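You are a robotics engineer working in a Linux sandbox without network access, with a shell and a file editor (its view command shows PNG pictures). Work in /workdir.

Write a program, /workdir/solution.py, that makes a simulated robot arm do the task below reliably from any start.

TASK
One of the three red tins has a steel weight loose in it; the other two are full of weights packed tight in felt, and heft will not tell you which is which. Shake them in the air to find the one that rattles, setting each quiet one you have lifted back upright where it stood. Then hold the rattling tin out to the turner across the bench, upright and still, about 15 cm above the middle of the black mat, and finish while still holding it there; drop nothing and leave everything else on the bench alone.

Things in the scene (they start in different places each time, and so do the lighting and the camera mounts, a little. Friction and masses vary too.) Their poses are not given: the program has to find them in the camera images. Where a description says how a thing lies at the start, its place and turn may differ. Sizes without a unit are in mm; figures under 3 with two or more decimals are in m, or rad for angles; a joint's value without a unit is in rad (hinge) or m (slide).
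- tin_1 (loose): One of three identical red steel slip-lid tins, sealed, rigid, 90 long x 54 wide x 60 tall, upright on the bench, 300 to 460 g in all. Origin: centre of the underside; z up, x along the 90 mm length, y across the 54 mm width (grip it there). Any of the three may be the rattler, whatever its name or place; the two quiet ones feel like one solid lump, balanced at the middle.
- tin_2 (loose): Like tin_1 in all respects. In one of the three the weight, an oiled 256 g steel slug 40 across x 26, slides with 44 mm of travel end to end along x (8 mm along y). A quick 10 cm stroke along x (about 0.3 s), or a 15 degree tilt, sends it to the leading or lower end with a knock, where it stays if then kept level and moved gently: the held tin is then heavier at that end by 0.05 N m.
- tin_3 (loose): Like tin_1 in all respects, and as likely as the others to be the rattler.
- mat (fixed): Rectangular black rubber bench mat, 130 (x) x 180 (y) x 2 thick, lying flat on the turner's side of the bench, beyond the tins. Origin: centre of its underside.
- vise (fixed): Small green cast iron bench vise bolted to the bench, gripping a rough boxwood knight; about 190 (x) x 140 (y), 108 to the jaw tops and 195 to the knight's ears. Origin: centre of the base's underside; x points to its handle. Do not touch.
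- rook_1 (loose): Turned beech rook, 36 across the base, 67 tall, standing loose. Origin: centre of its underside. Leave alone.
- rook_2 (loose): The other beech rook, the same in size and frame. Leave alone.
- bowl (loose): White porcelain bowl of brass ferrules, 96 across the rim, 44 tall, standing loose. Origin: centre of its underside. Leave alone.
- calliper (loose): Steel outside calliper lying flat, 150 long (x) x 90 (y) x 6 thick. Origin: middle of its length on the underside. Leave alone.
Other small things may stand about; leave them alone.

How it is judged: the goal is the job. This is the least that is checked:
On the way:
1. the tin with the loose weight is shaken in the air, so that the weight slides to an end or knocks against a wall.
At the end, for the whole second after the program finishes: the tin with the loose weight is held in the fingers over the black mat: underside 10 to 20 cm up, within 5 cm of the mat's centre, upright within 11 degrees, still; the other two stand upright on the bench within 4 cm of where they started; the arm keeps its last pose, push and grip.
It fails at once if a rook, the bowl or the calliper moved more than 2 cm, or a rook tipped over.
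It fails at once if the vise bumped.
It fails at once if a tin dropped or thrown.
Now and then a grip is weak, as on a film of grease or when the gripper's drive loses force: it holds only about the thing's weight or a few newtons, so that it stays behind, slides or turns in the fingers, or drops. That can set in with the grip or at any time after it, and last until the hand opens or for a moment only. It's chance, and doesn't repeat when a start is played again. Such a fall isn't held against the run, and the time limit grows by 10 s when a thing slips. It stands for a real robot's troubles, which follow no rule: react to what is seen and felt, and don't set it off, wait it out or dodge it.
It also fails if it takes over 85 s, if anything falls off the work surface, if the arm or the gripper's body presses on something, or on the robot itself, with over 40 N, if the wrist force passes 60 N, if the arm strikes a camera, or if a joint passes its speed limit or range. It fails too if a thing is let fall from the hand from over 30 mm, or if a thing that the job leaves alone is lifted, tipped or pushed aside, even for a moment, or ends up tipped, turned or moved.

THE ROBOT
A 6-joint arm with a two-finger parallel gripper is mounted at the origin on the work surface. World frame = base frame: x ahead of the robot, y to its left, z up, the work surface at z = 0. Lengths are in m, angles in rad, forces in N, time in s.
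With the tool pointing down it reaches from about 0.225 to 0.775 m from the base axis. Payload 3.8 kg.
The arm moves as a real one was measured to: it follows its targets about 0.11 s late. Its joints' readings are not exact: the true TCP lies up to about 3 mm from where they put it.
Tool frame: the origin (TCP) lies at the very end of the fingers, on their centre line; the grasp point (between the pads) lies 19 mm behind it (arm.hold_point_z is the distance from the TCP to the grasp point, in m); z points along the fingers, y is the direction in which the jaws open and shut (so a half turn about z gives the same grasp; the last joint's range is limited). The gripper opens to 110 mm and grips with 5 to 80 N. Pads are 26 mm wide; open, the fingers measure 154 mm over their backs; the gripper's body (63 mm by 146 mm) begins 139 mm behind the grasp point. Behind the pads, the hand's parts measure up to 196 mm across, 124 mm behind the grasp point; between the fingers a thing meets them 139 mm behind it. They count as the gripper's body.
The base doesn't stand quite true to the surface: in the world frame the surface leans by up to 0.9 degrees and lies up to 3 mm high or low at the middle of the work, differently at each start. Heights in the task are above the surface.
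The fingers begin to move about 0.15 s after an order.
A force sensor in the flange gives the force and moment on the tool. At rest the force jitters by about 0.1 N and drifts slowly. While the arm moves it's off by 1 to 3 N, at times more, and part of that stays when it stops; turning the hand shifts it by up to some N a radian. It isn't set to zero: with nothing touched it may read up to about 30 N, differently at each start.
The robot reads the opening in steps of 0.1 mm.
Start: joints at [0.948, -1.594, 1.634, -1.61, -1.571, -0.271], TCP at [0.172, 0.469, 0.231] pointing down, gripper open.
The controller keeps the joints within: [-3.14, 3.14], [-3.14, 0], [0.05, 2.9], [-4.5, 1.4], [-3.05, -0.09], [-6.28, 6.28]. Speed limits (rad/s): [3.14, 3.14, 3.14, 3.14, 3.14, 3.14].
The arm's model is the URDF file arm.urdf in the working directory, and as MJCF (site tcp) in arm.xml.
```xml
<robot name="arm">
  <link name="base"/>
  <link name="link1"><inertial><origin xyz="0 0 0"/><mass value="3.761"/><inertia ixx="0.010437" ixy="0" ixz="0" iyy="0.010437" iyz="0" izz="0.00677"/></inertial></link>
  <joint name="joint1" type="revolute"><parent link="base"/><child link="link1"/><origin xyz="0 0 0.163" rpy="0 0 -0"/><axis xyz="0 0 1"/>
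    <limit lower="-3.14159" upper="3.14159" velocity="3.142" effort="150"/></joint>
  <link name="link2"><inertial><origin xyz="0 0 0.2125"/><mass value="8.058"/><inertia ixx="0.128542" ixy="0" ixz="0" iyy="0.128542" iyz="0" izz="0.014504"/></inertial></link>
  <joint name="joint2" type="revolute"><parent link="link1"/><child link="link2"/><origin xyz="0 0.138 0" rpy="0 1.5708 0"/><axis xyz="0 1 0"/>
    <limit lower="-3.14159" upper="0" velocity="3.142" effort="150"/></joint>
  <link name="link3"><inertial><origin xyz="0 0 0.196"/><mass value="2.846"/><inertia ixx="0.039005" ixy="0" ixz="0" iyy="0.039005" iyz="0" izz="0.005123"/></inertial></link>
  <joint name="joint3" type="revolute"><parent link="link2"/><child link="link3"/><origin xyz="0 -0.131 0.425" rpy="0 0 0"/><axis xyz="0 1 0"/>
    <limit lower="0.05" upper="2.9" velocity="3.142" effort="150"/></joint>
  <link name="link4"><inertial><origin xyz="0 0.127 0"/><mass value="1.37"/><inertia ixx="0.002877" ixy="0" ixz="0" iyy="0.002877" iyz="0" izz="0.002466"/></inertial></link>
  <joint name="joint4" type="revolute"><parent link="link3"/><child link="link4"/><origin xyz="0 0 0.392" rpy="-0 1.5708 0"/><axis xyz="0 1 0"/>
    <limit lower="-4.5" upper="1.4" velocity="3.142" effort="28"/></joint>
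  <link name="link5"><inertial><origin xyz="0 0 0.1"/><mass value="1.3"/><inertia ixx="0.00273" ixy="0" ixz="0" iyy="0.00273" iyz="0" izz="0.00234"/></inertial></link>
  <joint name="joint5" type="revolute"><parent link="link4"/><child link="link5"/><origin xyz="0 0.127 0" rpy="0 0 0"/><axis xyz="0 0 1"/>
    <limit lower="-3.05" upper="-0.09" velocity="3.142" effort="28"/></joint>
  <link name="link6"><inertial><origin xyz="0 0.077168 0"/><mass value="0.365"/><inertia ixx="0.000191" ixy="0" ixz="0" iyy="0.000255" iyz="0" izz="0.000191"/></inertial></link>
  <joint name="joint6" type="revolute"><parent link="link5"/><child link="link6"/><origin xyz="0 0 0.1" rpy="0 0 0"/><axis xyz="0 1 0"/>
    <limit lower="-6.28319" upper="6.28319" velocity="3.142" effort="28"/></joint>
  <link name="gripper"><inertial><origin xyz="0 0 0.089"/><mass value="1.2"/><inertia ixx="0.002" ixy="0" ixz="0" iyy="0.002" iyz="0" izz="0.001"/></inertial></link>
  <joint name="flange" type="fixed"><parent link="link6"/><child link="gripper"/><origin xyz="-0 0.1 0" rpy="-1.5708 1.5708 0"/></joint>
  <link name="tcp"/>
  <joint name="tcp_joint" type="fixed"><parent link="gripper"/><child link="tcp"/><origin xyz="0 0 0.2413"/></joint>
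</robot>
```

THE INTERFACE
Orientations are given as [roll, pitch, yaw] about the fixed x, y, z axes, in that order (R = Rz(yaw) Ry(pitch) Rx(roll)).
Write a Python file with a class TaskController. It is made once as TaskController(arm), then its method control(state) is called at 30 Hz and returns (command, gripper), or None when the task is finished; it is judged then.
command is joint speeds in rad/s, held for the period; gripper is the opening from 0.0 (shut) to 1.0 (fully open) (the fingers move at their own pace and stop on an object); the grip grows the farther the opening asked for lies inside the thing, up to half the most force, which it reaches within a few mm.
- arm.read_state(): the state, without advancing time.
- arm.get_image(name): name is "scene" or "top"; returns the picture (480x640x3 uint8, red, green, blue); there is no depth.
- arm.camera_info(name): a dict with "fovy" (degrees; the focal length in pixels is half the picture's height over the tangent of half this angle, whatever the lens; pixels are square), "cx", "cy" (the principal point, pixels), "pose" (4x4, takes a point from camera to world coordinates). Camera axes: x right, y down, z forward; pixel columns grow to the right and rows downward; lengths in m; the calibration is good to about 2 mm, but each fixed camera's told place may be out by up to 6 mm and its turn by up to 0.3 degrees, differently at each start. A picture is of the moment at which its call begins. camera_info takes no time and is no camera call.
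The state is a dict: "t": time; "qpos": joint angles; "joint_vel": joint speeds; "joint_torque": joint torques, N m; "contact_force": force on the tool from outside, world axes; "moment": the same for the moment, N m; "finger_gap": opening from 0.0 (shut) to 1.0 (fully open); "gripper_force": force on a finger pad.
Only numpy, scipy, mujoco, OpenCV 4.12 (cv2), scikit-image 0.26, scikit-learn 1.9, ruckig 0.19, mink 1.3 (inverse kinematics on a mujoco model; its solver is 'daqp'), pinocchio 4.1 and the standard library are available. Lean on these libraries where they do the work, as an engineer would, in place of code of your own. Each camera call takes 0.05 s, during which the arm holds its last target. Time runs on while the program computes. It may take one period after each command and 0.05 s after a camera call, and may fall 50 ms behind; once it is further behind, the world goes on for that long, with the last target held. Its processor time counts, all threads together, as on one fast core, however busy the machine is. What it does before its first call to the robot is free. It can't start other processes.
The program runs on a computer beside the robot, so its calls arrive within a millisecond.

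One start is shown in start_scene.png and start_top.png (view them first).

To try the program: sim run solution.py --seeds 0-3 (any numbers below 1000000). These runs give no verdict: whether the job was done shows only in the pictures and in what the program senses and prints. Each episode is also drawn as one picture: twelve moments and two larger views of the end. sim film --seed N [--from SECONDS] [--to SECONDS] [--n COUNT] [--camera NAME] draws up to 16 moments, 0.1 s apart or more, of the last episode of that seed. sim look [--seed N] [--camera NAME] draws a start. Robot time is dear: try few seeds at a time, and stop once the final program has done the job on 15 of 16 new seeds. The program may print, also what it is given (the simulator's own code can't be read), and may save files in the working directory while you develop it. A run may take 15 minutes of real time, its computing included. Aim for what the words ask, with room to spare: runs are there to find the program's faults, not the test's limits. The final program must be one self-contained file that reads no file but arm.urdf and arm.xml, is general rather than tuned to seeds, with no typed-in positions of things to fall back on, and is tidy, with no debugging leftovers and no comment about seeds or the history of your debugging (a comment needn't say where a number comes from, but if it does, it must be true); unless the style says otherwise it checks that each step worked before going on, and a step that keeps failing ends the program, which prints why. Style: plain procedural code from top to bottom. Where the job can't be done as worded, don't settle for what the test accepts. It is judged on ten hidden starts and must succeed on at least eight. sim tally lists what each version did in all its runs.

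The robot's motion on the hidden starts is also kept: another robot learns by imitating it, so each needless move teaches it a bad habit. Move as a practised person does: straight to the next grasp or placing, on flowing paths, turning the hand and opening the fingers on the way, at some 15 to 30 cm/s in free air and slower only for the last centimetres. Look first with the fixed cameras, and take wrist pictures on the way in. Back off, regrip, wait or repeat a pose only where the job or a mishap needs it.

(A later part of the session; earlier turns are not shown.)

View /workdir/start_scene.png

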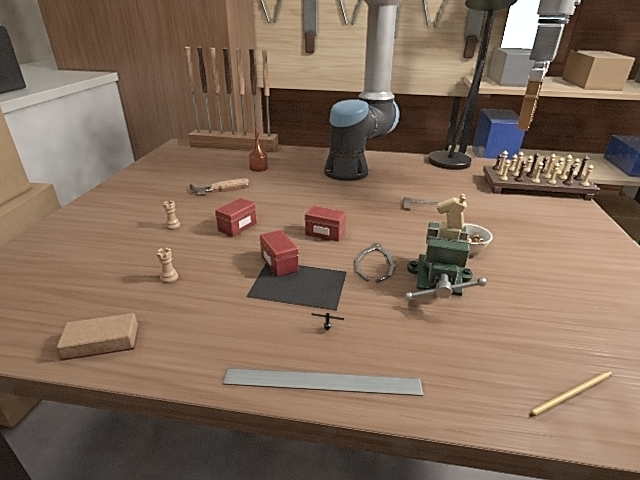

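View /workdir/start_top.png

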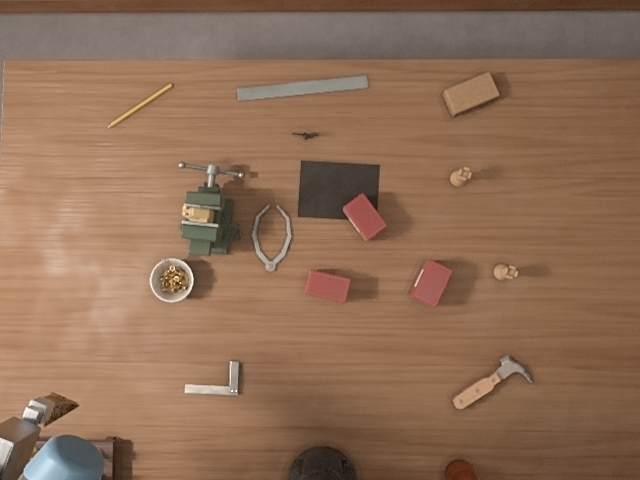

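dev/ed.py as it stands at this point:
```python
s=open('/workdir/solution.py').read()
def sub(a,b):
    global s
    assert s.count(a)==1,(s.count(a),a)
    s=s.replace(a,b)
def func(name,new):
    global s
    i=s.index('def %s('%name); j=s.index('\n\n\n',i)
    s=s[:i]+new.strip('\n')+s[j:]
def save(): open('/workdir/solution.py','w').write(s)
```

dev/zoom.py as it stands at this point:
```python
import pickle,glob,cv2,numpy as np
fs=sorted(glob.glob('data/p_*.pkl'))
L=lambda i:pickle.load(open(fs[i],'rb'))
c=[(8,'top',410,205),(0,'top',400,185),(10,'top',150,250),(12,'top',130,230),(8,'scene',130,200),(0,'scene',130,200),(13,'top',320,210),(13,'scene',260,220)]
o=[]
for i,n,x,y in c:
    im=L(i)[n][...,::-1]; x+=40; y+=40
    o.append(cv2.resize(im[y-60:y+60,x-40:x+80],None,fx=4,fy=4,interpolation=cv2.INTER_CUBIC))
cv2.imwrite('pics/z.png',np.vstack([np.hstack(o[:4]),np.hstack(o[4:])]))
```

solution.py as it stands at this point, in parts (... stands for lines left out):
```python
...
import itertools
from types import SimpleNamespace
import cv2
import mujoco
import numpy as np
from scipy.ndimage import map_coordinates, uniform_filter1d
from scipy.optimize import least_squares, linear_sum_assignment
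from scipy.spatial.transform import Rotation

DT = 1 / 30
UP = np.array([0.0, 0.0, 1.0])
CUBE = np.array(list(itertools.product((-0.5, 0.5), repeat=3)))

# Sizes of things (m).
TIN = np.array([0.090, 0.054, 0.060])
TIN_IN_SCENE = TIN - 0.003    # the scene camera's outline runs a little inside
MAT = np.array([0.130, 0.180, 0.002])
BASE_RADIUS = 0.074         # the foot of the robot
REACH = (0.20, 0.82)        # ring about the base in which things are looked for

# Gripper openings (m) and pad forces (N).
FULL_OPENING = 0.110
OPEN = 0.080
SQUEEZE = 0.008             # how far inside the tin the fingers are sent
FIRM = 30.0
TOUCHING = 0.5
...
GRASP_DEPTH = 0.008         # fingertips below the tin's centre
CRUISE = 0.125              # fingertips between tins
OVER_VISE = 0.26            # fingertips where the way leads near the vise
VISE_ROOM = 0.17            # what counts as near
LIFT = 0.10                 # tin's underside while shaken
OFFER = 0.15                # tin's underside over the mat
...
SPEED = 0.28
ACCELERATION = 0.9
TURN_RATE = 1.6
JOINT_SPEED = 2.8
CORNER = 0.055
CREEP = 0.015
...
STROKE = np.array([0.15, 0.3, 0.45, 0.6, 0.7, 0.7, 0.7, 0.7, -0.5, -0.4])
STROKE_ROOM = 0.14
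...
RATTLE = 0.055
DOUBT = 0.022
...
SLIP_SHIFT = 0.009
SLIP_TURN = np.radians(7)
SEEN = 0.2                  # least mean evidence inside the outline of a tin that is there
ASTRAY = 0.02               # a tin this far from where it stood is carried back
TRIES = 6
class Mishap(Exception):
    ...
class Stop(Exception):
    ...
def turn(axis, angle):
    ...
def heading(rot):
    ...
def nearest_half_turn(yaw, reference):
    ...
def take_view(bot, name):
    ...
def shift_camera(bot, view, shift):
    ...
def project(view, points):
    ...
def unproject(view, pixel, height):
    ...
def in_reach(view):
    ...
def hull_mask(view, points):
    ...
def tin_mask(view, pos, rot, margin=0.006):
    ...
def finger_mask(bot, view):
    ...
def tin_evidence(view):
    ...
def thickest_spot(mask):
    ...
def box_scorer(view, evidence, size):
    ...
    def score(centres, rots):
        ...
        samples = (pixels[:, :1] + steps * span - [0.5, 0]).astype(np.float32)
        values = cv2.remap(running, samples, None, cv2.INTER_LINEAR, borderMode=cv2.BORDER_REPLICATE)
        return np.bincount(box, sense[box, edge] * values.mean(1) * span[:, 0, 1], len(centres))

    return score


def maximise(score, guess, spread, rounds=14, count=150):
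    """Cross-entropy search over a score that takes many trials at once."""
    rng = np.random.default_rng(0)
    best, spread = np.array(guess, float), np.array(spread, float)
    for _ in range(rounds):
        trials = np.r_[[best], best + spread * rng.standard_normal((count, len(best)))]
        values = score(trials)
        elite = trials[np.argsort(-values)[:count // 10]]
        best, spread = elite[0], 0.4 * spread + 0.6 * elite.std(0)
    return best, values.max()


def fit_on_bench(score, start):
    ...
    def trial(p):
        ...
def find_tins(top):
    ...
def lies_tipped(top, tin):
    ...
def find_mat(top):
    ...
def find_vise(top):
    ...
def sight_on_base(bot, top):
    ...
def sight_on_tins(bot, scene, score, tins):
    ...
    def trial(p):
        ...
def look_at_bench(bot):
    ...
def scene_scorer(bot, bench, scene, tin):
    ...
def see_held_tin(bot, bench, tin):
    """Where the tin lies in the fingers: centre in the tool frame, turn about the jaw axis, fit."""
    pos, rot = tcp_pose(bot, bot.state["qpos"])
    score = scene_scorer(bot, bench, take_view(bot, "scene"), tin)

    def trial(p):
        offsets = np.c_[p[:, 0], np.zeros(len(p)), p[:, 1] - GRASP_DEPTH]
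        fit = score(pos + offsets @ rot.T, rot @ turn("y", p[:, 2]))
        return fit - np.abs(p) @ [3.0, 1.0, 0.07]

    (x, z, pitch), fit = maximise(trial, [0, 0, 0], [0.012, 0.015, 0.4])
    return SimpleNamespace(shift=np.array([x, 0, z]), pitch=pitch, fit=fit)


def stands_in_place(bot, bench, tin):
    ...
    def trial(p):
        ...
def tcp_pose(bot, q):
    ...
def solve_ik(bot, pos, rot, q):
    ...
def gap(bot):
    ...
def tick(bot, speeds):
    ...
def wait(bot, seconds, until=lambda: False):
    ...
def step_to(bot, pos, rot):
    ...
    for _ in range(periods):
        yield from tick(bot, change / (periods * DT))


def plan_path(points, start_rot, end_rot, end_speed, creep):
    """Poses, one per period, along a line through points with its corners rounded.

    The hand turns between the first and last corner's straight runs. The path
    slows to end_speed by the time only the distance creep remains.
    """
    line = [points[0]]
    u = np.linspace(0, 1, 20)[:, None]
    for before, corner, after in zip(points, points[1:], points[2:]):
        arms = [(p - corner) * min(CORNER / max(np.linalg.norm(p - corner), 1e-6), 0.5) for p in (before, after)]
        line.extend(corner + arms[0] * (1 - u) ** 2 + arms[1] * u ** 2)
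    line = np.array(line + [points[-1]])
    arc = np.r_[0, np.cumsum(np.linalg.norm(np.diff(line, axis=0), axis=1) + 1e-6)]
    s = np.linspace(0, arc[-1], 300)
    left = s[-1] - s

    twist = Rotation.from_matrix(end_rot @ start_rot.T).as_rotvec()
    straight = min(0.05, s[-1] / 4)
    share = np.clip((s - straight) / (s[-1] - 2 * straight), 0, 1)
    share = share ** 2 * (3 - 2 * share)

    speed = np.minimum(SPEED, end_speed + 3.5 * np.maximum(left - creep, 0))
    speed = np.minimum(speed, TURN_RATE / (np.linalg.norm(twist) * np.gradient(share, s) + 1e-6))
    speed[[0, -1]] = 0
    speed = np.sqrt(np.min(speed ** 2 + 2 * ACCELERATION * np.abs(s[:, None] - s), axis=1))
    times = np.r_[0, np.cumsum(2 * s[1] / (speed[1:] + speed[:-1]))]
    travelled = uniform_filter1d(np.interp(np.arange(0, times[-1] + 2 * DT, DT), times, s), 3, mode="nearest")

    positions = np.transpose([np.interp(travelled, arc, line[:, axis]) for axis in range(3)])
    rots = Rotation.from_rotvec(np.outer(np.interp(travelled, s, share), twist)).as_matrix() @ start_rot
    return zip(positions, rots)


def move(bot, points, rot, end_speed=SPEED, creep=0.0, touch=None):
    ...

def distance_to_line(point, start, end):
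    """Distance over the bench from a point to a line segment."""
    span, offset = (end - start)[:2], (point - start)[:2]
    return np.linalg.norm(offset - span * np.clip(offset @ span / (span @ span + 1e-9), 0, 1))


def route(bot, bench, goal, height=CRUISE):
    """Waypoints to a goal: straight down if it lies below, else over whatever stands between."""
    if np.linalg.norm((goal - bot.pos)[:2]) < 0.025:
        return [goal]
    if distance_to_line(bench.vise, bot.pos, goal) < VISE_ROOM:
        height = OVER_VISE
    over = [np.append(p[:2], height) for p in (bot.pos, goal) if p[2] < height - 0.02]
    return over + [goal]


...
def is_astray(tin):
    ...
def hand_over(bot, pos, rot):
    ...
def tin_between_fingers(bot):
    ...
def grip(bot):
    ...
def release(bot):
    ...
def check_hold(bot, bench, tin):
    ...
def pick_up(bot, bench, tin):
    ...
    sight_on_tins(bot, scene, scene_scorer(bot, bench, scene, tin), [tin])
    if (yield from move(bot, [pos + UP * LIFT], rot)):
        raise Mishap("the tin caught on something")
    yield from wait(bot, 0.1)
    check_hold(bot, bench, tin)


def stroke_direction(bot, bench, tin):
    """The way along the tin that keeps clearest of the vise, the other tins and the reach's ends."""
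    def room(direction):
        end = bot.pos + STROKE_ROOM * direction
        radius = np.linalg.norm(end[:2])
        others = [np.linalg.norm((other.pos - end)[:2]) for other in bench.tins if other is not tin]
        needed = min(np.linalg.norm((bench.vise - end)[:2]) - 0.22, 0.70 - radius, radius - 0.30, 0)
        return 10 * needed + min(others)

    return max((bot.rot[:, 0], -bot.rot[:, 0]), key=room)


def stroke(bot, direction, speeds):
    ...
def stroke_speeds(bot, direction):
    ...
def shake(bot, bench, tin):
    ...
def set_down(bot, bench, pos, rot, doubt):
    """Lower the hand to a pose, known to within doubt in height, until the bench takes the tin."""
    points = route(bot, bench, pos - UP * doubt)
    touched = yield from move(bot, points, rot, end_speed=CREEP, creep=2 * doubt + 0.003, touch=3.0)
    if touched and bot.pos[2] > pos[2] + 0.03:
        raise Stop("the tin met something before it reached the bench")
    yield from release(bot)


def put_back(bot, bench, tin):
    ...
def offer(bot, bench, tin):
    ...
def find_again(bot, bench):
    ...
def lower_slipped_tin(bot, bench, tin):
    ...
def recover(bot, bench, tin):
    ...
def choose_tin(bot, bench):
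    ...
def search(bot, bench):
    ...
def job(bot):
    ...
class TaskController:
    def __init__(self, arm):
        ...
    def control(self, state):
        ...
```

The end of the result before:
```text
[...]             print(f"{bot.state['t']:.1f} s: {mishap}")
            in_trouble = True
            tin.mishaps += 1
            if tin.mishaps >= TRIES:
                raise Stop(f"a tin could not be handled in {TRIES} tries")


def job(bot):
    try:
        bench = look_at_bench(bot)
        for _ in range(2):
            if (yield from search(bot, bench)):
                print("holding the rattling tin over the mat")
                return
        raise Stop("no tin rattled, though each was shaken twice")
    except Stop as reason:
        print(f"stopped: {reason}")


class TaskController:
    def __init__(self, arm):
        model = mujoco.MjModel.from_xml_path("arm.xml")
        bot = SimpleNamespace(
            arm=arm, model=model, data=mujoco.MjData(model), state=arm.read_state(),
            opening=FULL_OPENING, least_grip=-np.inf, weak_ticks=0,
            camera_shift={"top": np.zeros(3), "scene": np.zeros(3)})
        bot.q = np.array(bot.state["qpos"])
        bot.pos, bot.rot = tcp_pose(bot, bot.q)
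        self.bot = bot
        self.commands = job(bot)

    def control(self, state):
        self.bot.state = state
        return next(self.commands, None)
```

```bash
cd /workdir; python - <<'E'
import sys; sys.path.insert(0,'dev')
from ed import *
sub("bot.pos[2] > pos[2] + 0.03","bot.pos[2] > pos[2] + doubt + 0.025")
sub('"""Where the tin lies in the fingers: centre in the tool frame, turn about the jaw axis, fit."""','"""How the tin has moved in the fingers: shift in the tool frame, turn about the jaw axis, and fit."""')
sub("def route(bot, bench, goal, height=CRUISE):","def route(bot, bench, goal):")
sub('''    if distance_to_line(bench.vise, bot.pos, goal) < VISE_ROOM:
        height = OVER_VISE
''','''    height = OVER_VISE if distance_to_line(bench.vise, bot.pos, goal) < VISE_ROOM else CRUISE
''')
sub("TIN_IN_SCENE = TIN - 0.003    #","TIN_IN_SCENE = TIN - 0.003  #")
sub("The hand turns between the first and last corner's straight runs. The path\n    slows to end_speed by the time only the distance creep remains.","The hand does not turn in the first and last few centimetres. The path slows\n    to end_speed by the time only the distance creep remains.")
sub("def maximise(score, guess","def maximise(score, guess")
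sub('''    """Cross-entropy search over a score that takes many trials at once."""''','''    """Cross-entropy search over a score that takes many trials at once; returns the best and its score."""''')
sub('''        return fit - np.abs(p) @ [3.0, 1.0, 0.07]''','''        return fit - np.abs(p) @ [3.0, 1.0, 0.07]    # where the picture cannot tell, prefer no movement''')
sub('''def stroke_direction(''','''def stroke_direction(''')
save()
E
sim run solution.py --seeds 100-107
```

```text
seed 100: ran (22.24 s, 0.09 s of it while the program computed)
  peaks (forces smoothed over 0.04 s; joint_speed as a share of its limit): {'wrist_N': 16.53, 'joint_speed': 0.52}
  printed:
    tin from [ 0.4  -0.19]: the moment shifts by -0.008 N m
    tin from [ 0.56 -0.15]: the moment shifts by -0.011 N m
    tin from [ 0.69 -0.09]: the moment shifts by 0.110 N m
    holding the rattling tin over the mat
seed 101: ran (15.59 s, 0.09 s of it while the program computed)
  peaks (forces smoothed over 0.04 s; joint_speed as a share of its limit): {'wrist_N': 16.37, 'joint_speed': 0.65}
  printed:
    tin from [0.54 0.  ]: the moment shifts by 0.021 N m
    tin from [ 0.51 -0.14]: the moment shifts by 0.117 N m
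    holding the rattling tin over the mat
seed 102: ran (8.81 s, 0.09 s of it while the program computed)
  peaks (forces smoothed over 0.04 s; joint_speed as a share of its limit): {'wrist_N': 15.11, 'joint_speed': 0.51}
  printed:
    tin from [0.45 0.03]: the moment shifts by 0.108 N m
    holding the rattling tin over the mat
seed 103: ran (23.11 s, 0.09 s of it while the program computed)
  peaks (forces smoothed over 0.04 s; joint_speed as a share of its limit): {'wrist_N': 16.38, 'joint_speed': 0.62}
  printed:
    tin from [0.62 0.02]: the moment shifts by -0.017 N m
    tin from [ 0.54 -0.12]: the moment shifts by -0.014 N m
    tin from [ 0.52 -0.29]: the moment shifts by 0.087 N m
    holding the rattling tin over the mat
seed 104: ran (21.28 s, 0.07 s of it while the program computed)
  peaks (forces smoothed over 0.04 s; joint_speed as a share of its limit): {'wrist_N': 16.63, 'joint_speed': 0.64}
  printed:
    tin from [0.5  0.19]: the moment shifts by -0.002 N m
    tin from [0.6  0.06]: the moment shifts by 0.002 N m
    tin from [ 0.54 -0.07]: the moment shifts by 0.117 N m
    holding the rattling tin over the mat
seed 105: ran (17.1 s, 0.1 s of it while the program computed)
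  peaks (forces smoothed over 0.04 s; joint_speed as a share of its limit): {'wrist_N': 16.54, 'joint_speed': 0.65}
  printed:
    tin from [0.61 0.02]: the moment shifts by 0.042 N m
    tin from [0.61 0.02]: the moment shifts by -0.005 N m
    tin from [ 0.55 -0.1 ]: the moment shifts by 0.127 N m
    holding the rattling tin over the mat
seed 106: ran (9.07 s, 0.09 s of it while the program computed)
  peaks (forces smoothed over 0.04 s; joint_speed as a share of its limit): {'wrist_N': 14.26, 'joint_speed': 0.56}
  printed:
    tin from [0.57 0.07]: the moment shifts by 0.094 N m
    holding the rattling tin over the mat
seed 107: ran (23.47 s, 0.08 s of it while the program computed)
  peaks (forces smoothed over 0.04 s; joint_speed as a share of its limit): {'wrist_N': 16.15, 'joint_speed': 0.65}
  printed:
    tin from [0.45 0.15]: the moment shifts by 0.011 N m
    10.1 s: the fingers lost their hold
    tin from [ 0.56 -0.02]: the moment shifts by 0.021 N m
    tin from [ 0.46 -0.19]: the moment shifts by 0.096 N m
    holding the rattling tin over the mat
seed 100 drawn, picture: /workdir/pics/film_51_100.png
seed 101 drawn, picture: /workdir/pics/film_51_101.png
seed 102 drawn, picture: /workdir/pics/film_51_102.png
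seed 103 drawn, picture: /workdir/pics/film_51_103.png
seed 104 drawn, picture: /workdir/pics/film_51_104.png
seed 105 drawn, picture: /workdir/pics/film_51_105.png
seed 106 drawn, picture: /workdir/pics/film_51_106.png
seed 107 drawn, picture: /workdir/pics/film_51_107.png
8 run
```

```bash
cd /workdir; cat > dev/ends.py <<'E'
import cv2,glob,sys,numpy as np
o=[]
for s in range(int(sys.argv[1]),int(sys.argv[2])+1):
    f=sorted(glob.glob(f'pics/film_*_{s}.png'))[-1]; im=cv2.imread(f)
    a=im[:225,:300]; z=im[450:675,900:1200]
    d=cv2.resize(cv2.addWeighted(a,.5,z,.5,0),(600,450),interpolation=cv2.INTER_CUBIC)[60:340,90:570]
    e=im[675:,600:][40:320,90:570].copy(); cv2.putText(e,str(s),(5,20),0,.7,(0,255,255),2)
    o.append(np.hstack([d,e]))
cv2.imwrite('pics/z.png',np.vstack([np.hstack(o[k:k+2]) for k in range(0,len(o),2)]))
E
python dev/ends.py 100 107
```

View /workdir/pics/z.png

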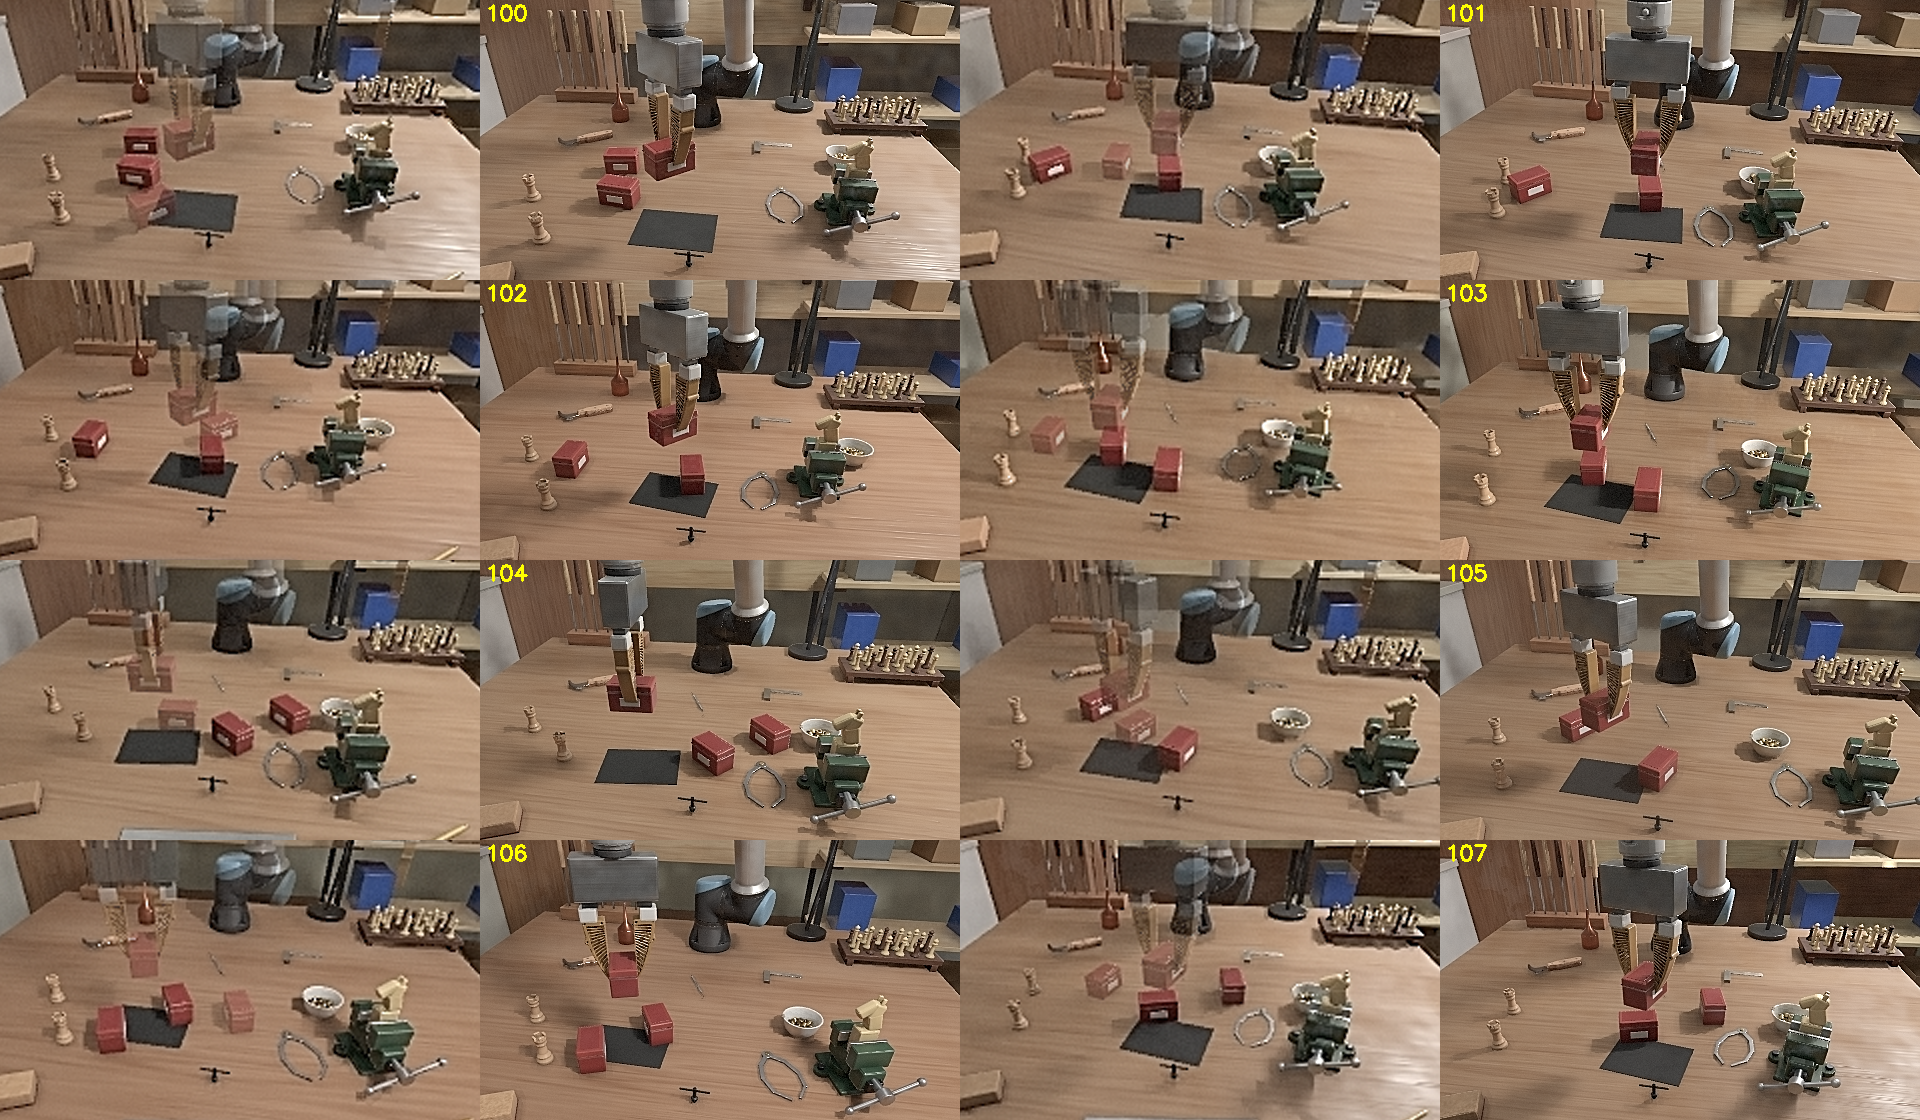

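```bash
cd /workdir; sim run solution.py --seeds 108-115 | grep -v drawn; python dev/ends.py 108 115
```

View /workdir/pics/z.png

```text
seed 108: ran (9.03 s, 0.18 s of it while the program computed)
  peaks (forces smoothed over 0.04 s; joint_speed as a share of its limit): {'wrist_N': 14.88, 'joint_speed': 0.55}
  printed:
    tin from [0.51 0.16]: the moment shifts by 0.107 N m
    holding the rattling tin over the mat
seed 109: ran (23.5 s, 0.22 s of it while the program computed)
  peaks (forces smoothed over 0.04 s; joint_speed as a share of its limit): {'wrist_N': 16.81, 'joint_speed': 0.69}
  printed:
    tin from [0.55 0.06]: the moment shifts by -0.002 N m
    10.2 s: the fingers lost their hold
    tin from [ 0.54 -0.08]: the moment shifts by -0.004 N m
    tin from [ 0.54 -0.27]: the moment shifts by 0.111 N m
    holding the rattling tin over the mat
seed 110: ran (15.19 s, 0.16 s of it while the program computed)
  peaks (forces smoothed over 0.04 s; joint_speed as a share of its limit): {'wrist_N': 16.23, 'joint_speed': 0.59}
  printed:
    tin from [0.56 0.15]: the moment shifts by 0.021 N m
    tin from [0.54 0.  ]: the moment shifts by 0.130 N m
    holding the rattling tin over the mat
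seed 111: ran (8.97 s, 0.19 s of it while the program computed)
  peaks (forces smoothed over 0.04 s; joint_speed as a share of its limit): {'wrist_N': 14.93, 'joint_speed': 0.59}
  printed:
    tin from [0.5  0.03]: the moment shifts by 0.116 N m
    holding the rattling tin over the mat
seed 112: ran (10.22 s, 0.24 s of it while the program computed)
  peaks (forces smoothed over 0.04 s; joint_speed as a share of its limit): {'wrist_N': 14.99, 'joint_speed': 0.47}
  printed:
    3.7 s: the fingers lost their hold
    tin from [0.61 0.14]: the moment shifts by 0.105 N m
    holding the rattling tin over the mat
seed 113: ran (14.93 s)
  peaks (forces smoothed over 0.04 s; joint_speed as a share of its limit): {'wrist_N': 16.35, 'joint_speed': 0.52}
  printed:
    tin from [0.43 0.11]: the moment shifts by 0.003 N m
    tin from [ 0.49 -0.  ]: the moment shifts by 0.112 N m
    holding the rattling tin over the mat
seed 114: ran (15.29 s, 0.23 s of it while the program computed)
  peaks (forces smoothed over 0.04 s; joint_speed as a share of its limit): {'wrist_N': 15.95, 'joint_speed': 0.7}
  printed:
    tin from [0.4  0.13]: the moment shifts by -0.011 N m
    tin from [ 0.57 -0.12]: the moment shifts by 0.091 N m
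    holding the rattling tin over the mat
seed 115: ran (14.76 s, 0.06 s of it while the program computed)
  peaks (forces smoothed over 0.04 s; joint_speed as a share of its limit): {'wrist_N': 16.6, 'joint_speed': 0.63}
  printed:
    tin from [0.43 0.12]: the moment shifts by 0.008 N m
    tin from [0.55 0.  ]: the moment shifts by 0.106 N m
    holding the rattling tin over the mat
8 run
```

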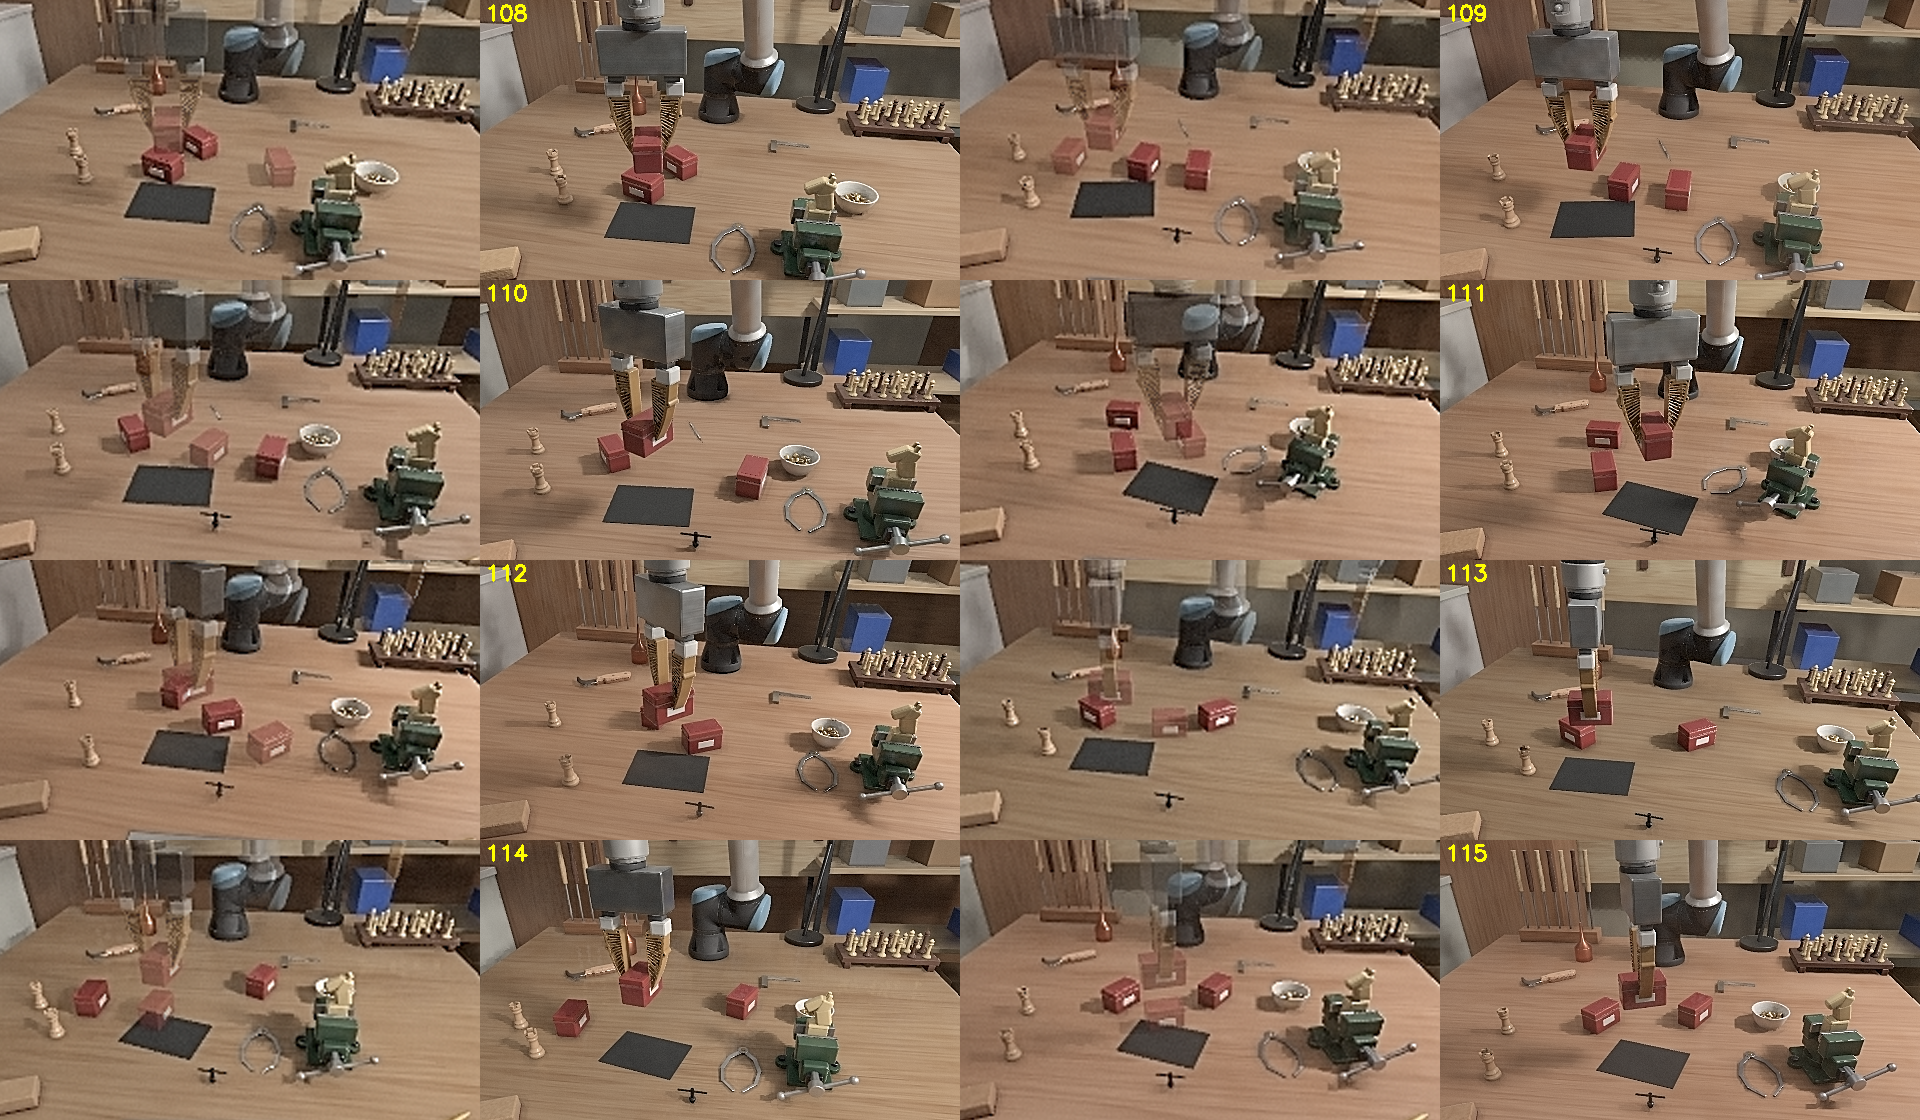

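```bash
cd /workdir; sim film --seed 109 --from 9.6 --to 12.2 --n 12; cp $(ls -t pics/part_*_109.png | head -1) pics/z.png; sim tally; grep -n -i -E "seed|debug|open\(" solution.py
```

View /workdir/pics/z.png

```text
picture: /workdir/pics/part_3_109.png
version 1, dev/probe.py: 2 runs, on seeds 0-1; peak wrist force 0 N, highest fall 0 mm, largest shift of a thing to be left alone 0 mm
version 2, dev/probe.py: 16 runs, on seeds 0-15; peak wrist force 0 N, highest fall 0 mm, largest shift of a thing to be left alone 0 mm
version 3, dev/exp1.py: 1 runs, on seeds 2; peak wrist force 8 N, highest fall 2 mm, largest shift of a thing to be left alone 8 mm
version 4, dev/wrapped.py: 2 runs, on seeds 1-2; peak wrist force 20 N, highest fall 2 mm, largest shift of a thing to be left alone 10 mm
version 5, dev/wrapped.py: 1 runs, on seeds 2; peak wrist force 12 N, highest fall 0 mm, largest shift of a thing to be left alone 0 mm
version 6, dev/wrapped.py: 4 runs, on seeds 1-4; peak wrist force 17 N, highest fall 2 mm, largest shift of a thing to be left alone 9 mm
version 7, dev/wrapped.py: 6 runs, on seeds 4-9; peak wrist force 17 N, highest fall 2 mm, largest shift of a thing to be left alone 3 mm
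version 8, dev/wrapped.py: 4 runs, on seeds 10-13; peak wrist force 67 N, highest fall 80 mm, largest shift of a thing to be left alone 65 mm
version 9, dev/wrapped.py: 4 runs, on seeds 10-13; peak wrist force 17 N, highest fall 60 mm, largest shift of a thing to be left alone 3 mm
version 10, dev/wrapped.py: 3 runs, on seeds 5-7; peak wrist force 15 N, highest fall 16 mm, largest shift of a thing to be left alone 0 mm
version 11, solution.py as it stands: 16 runs, on seeds 100-115; peak wrist force 17 N, highest fall 2 mm, largest shift of a thing to be left alone 4 mm
```

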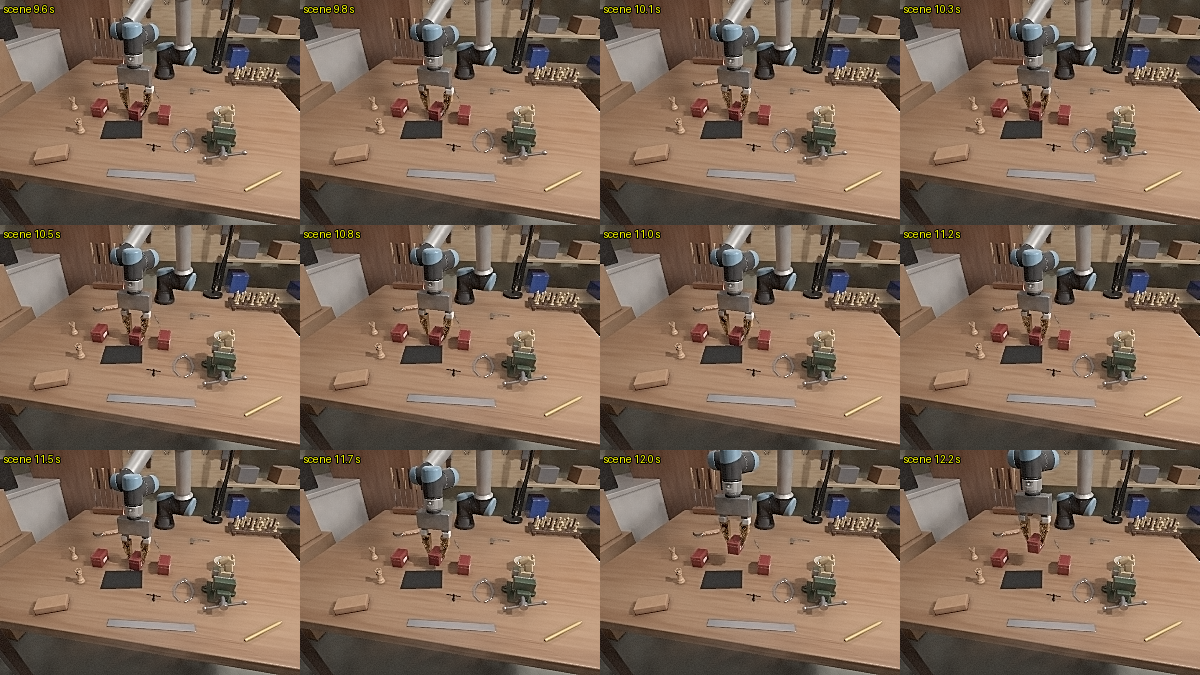

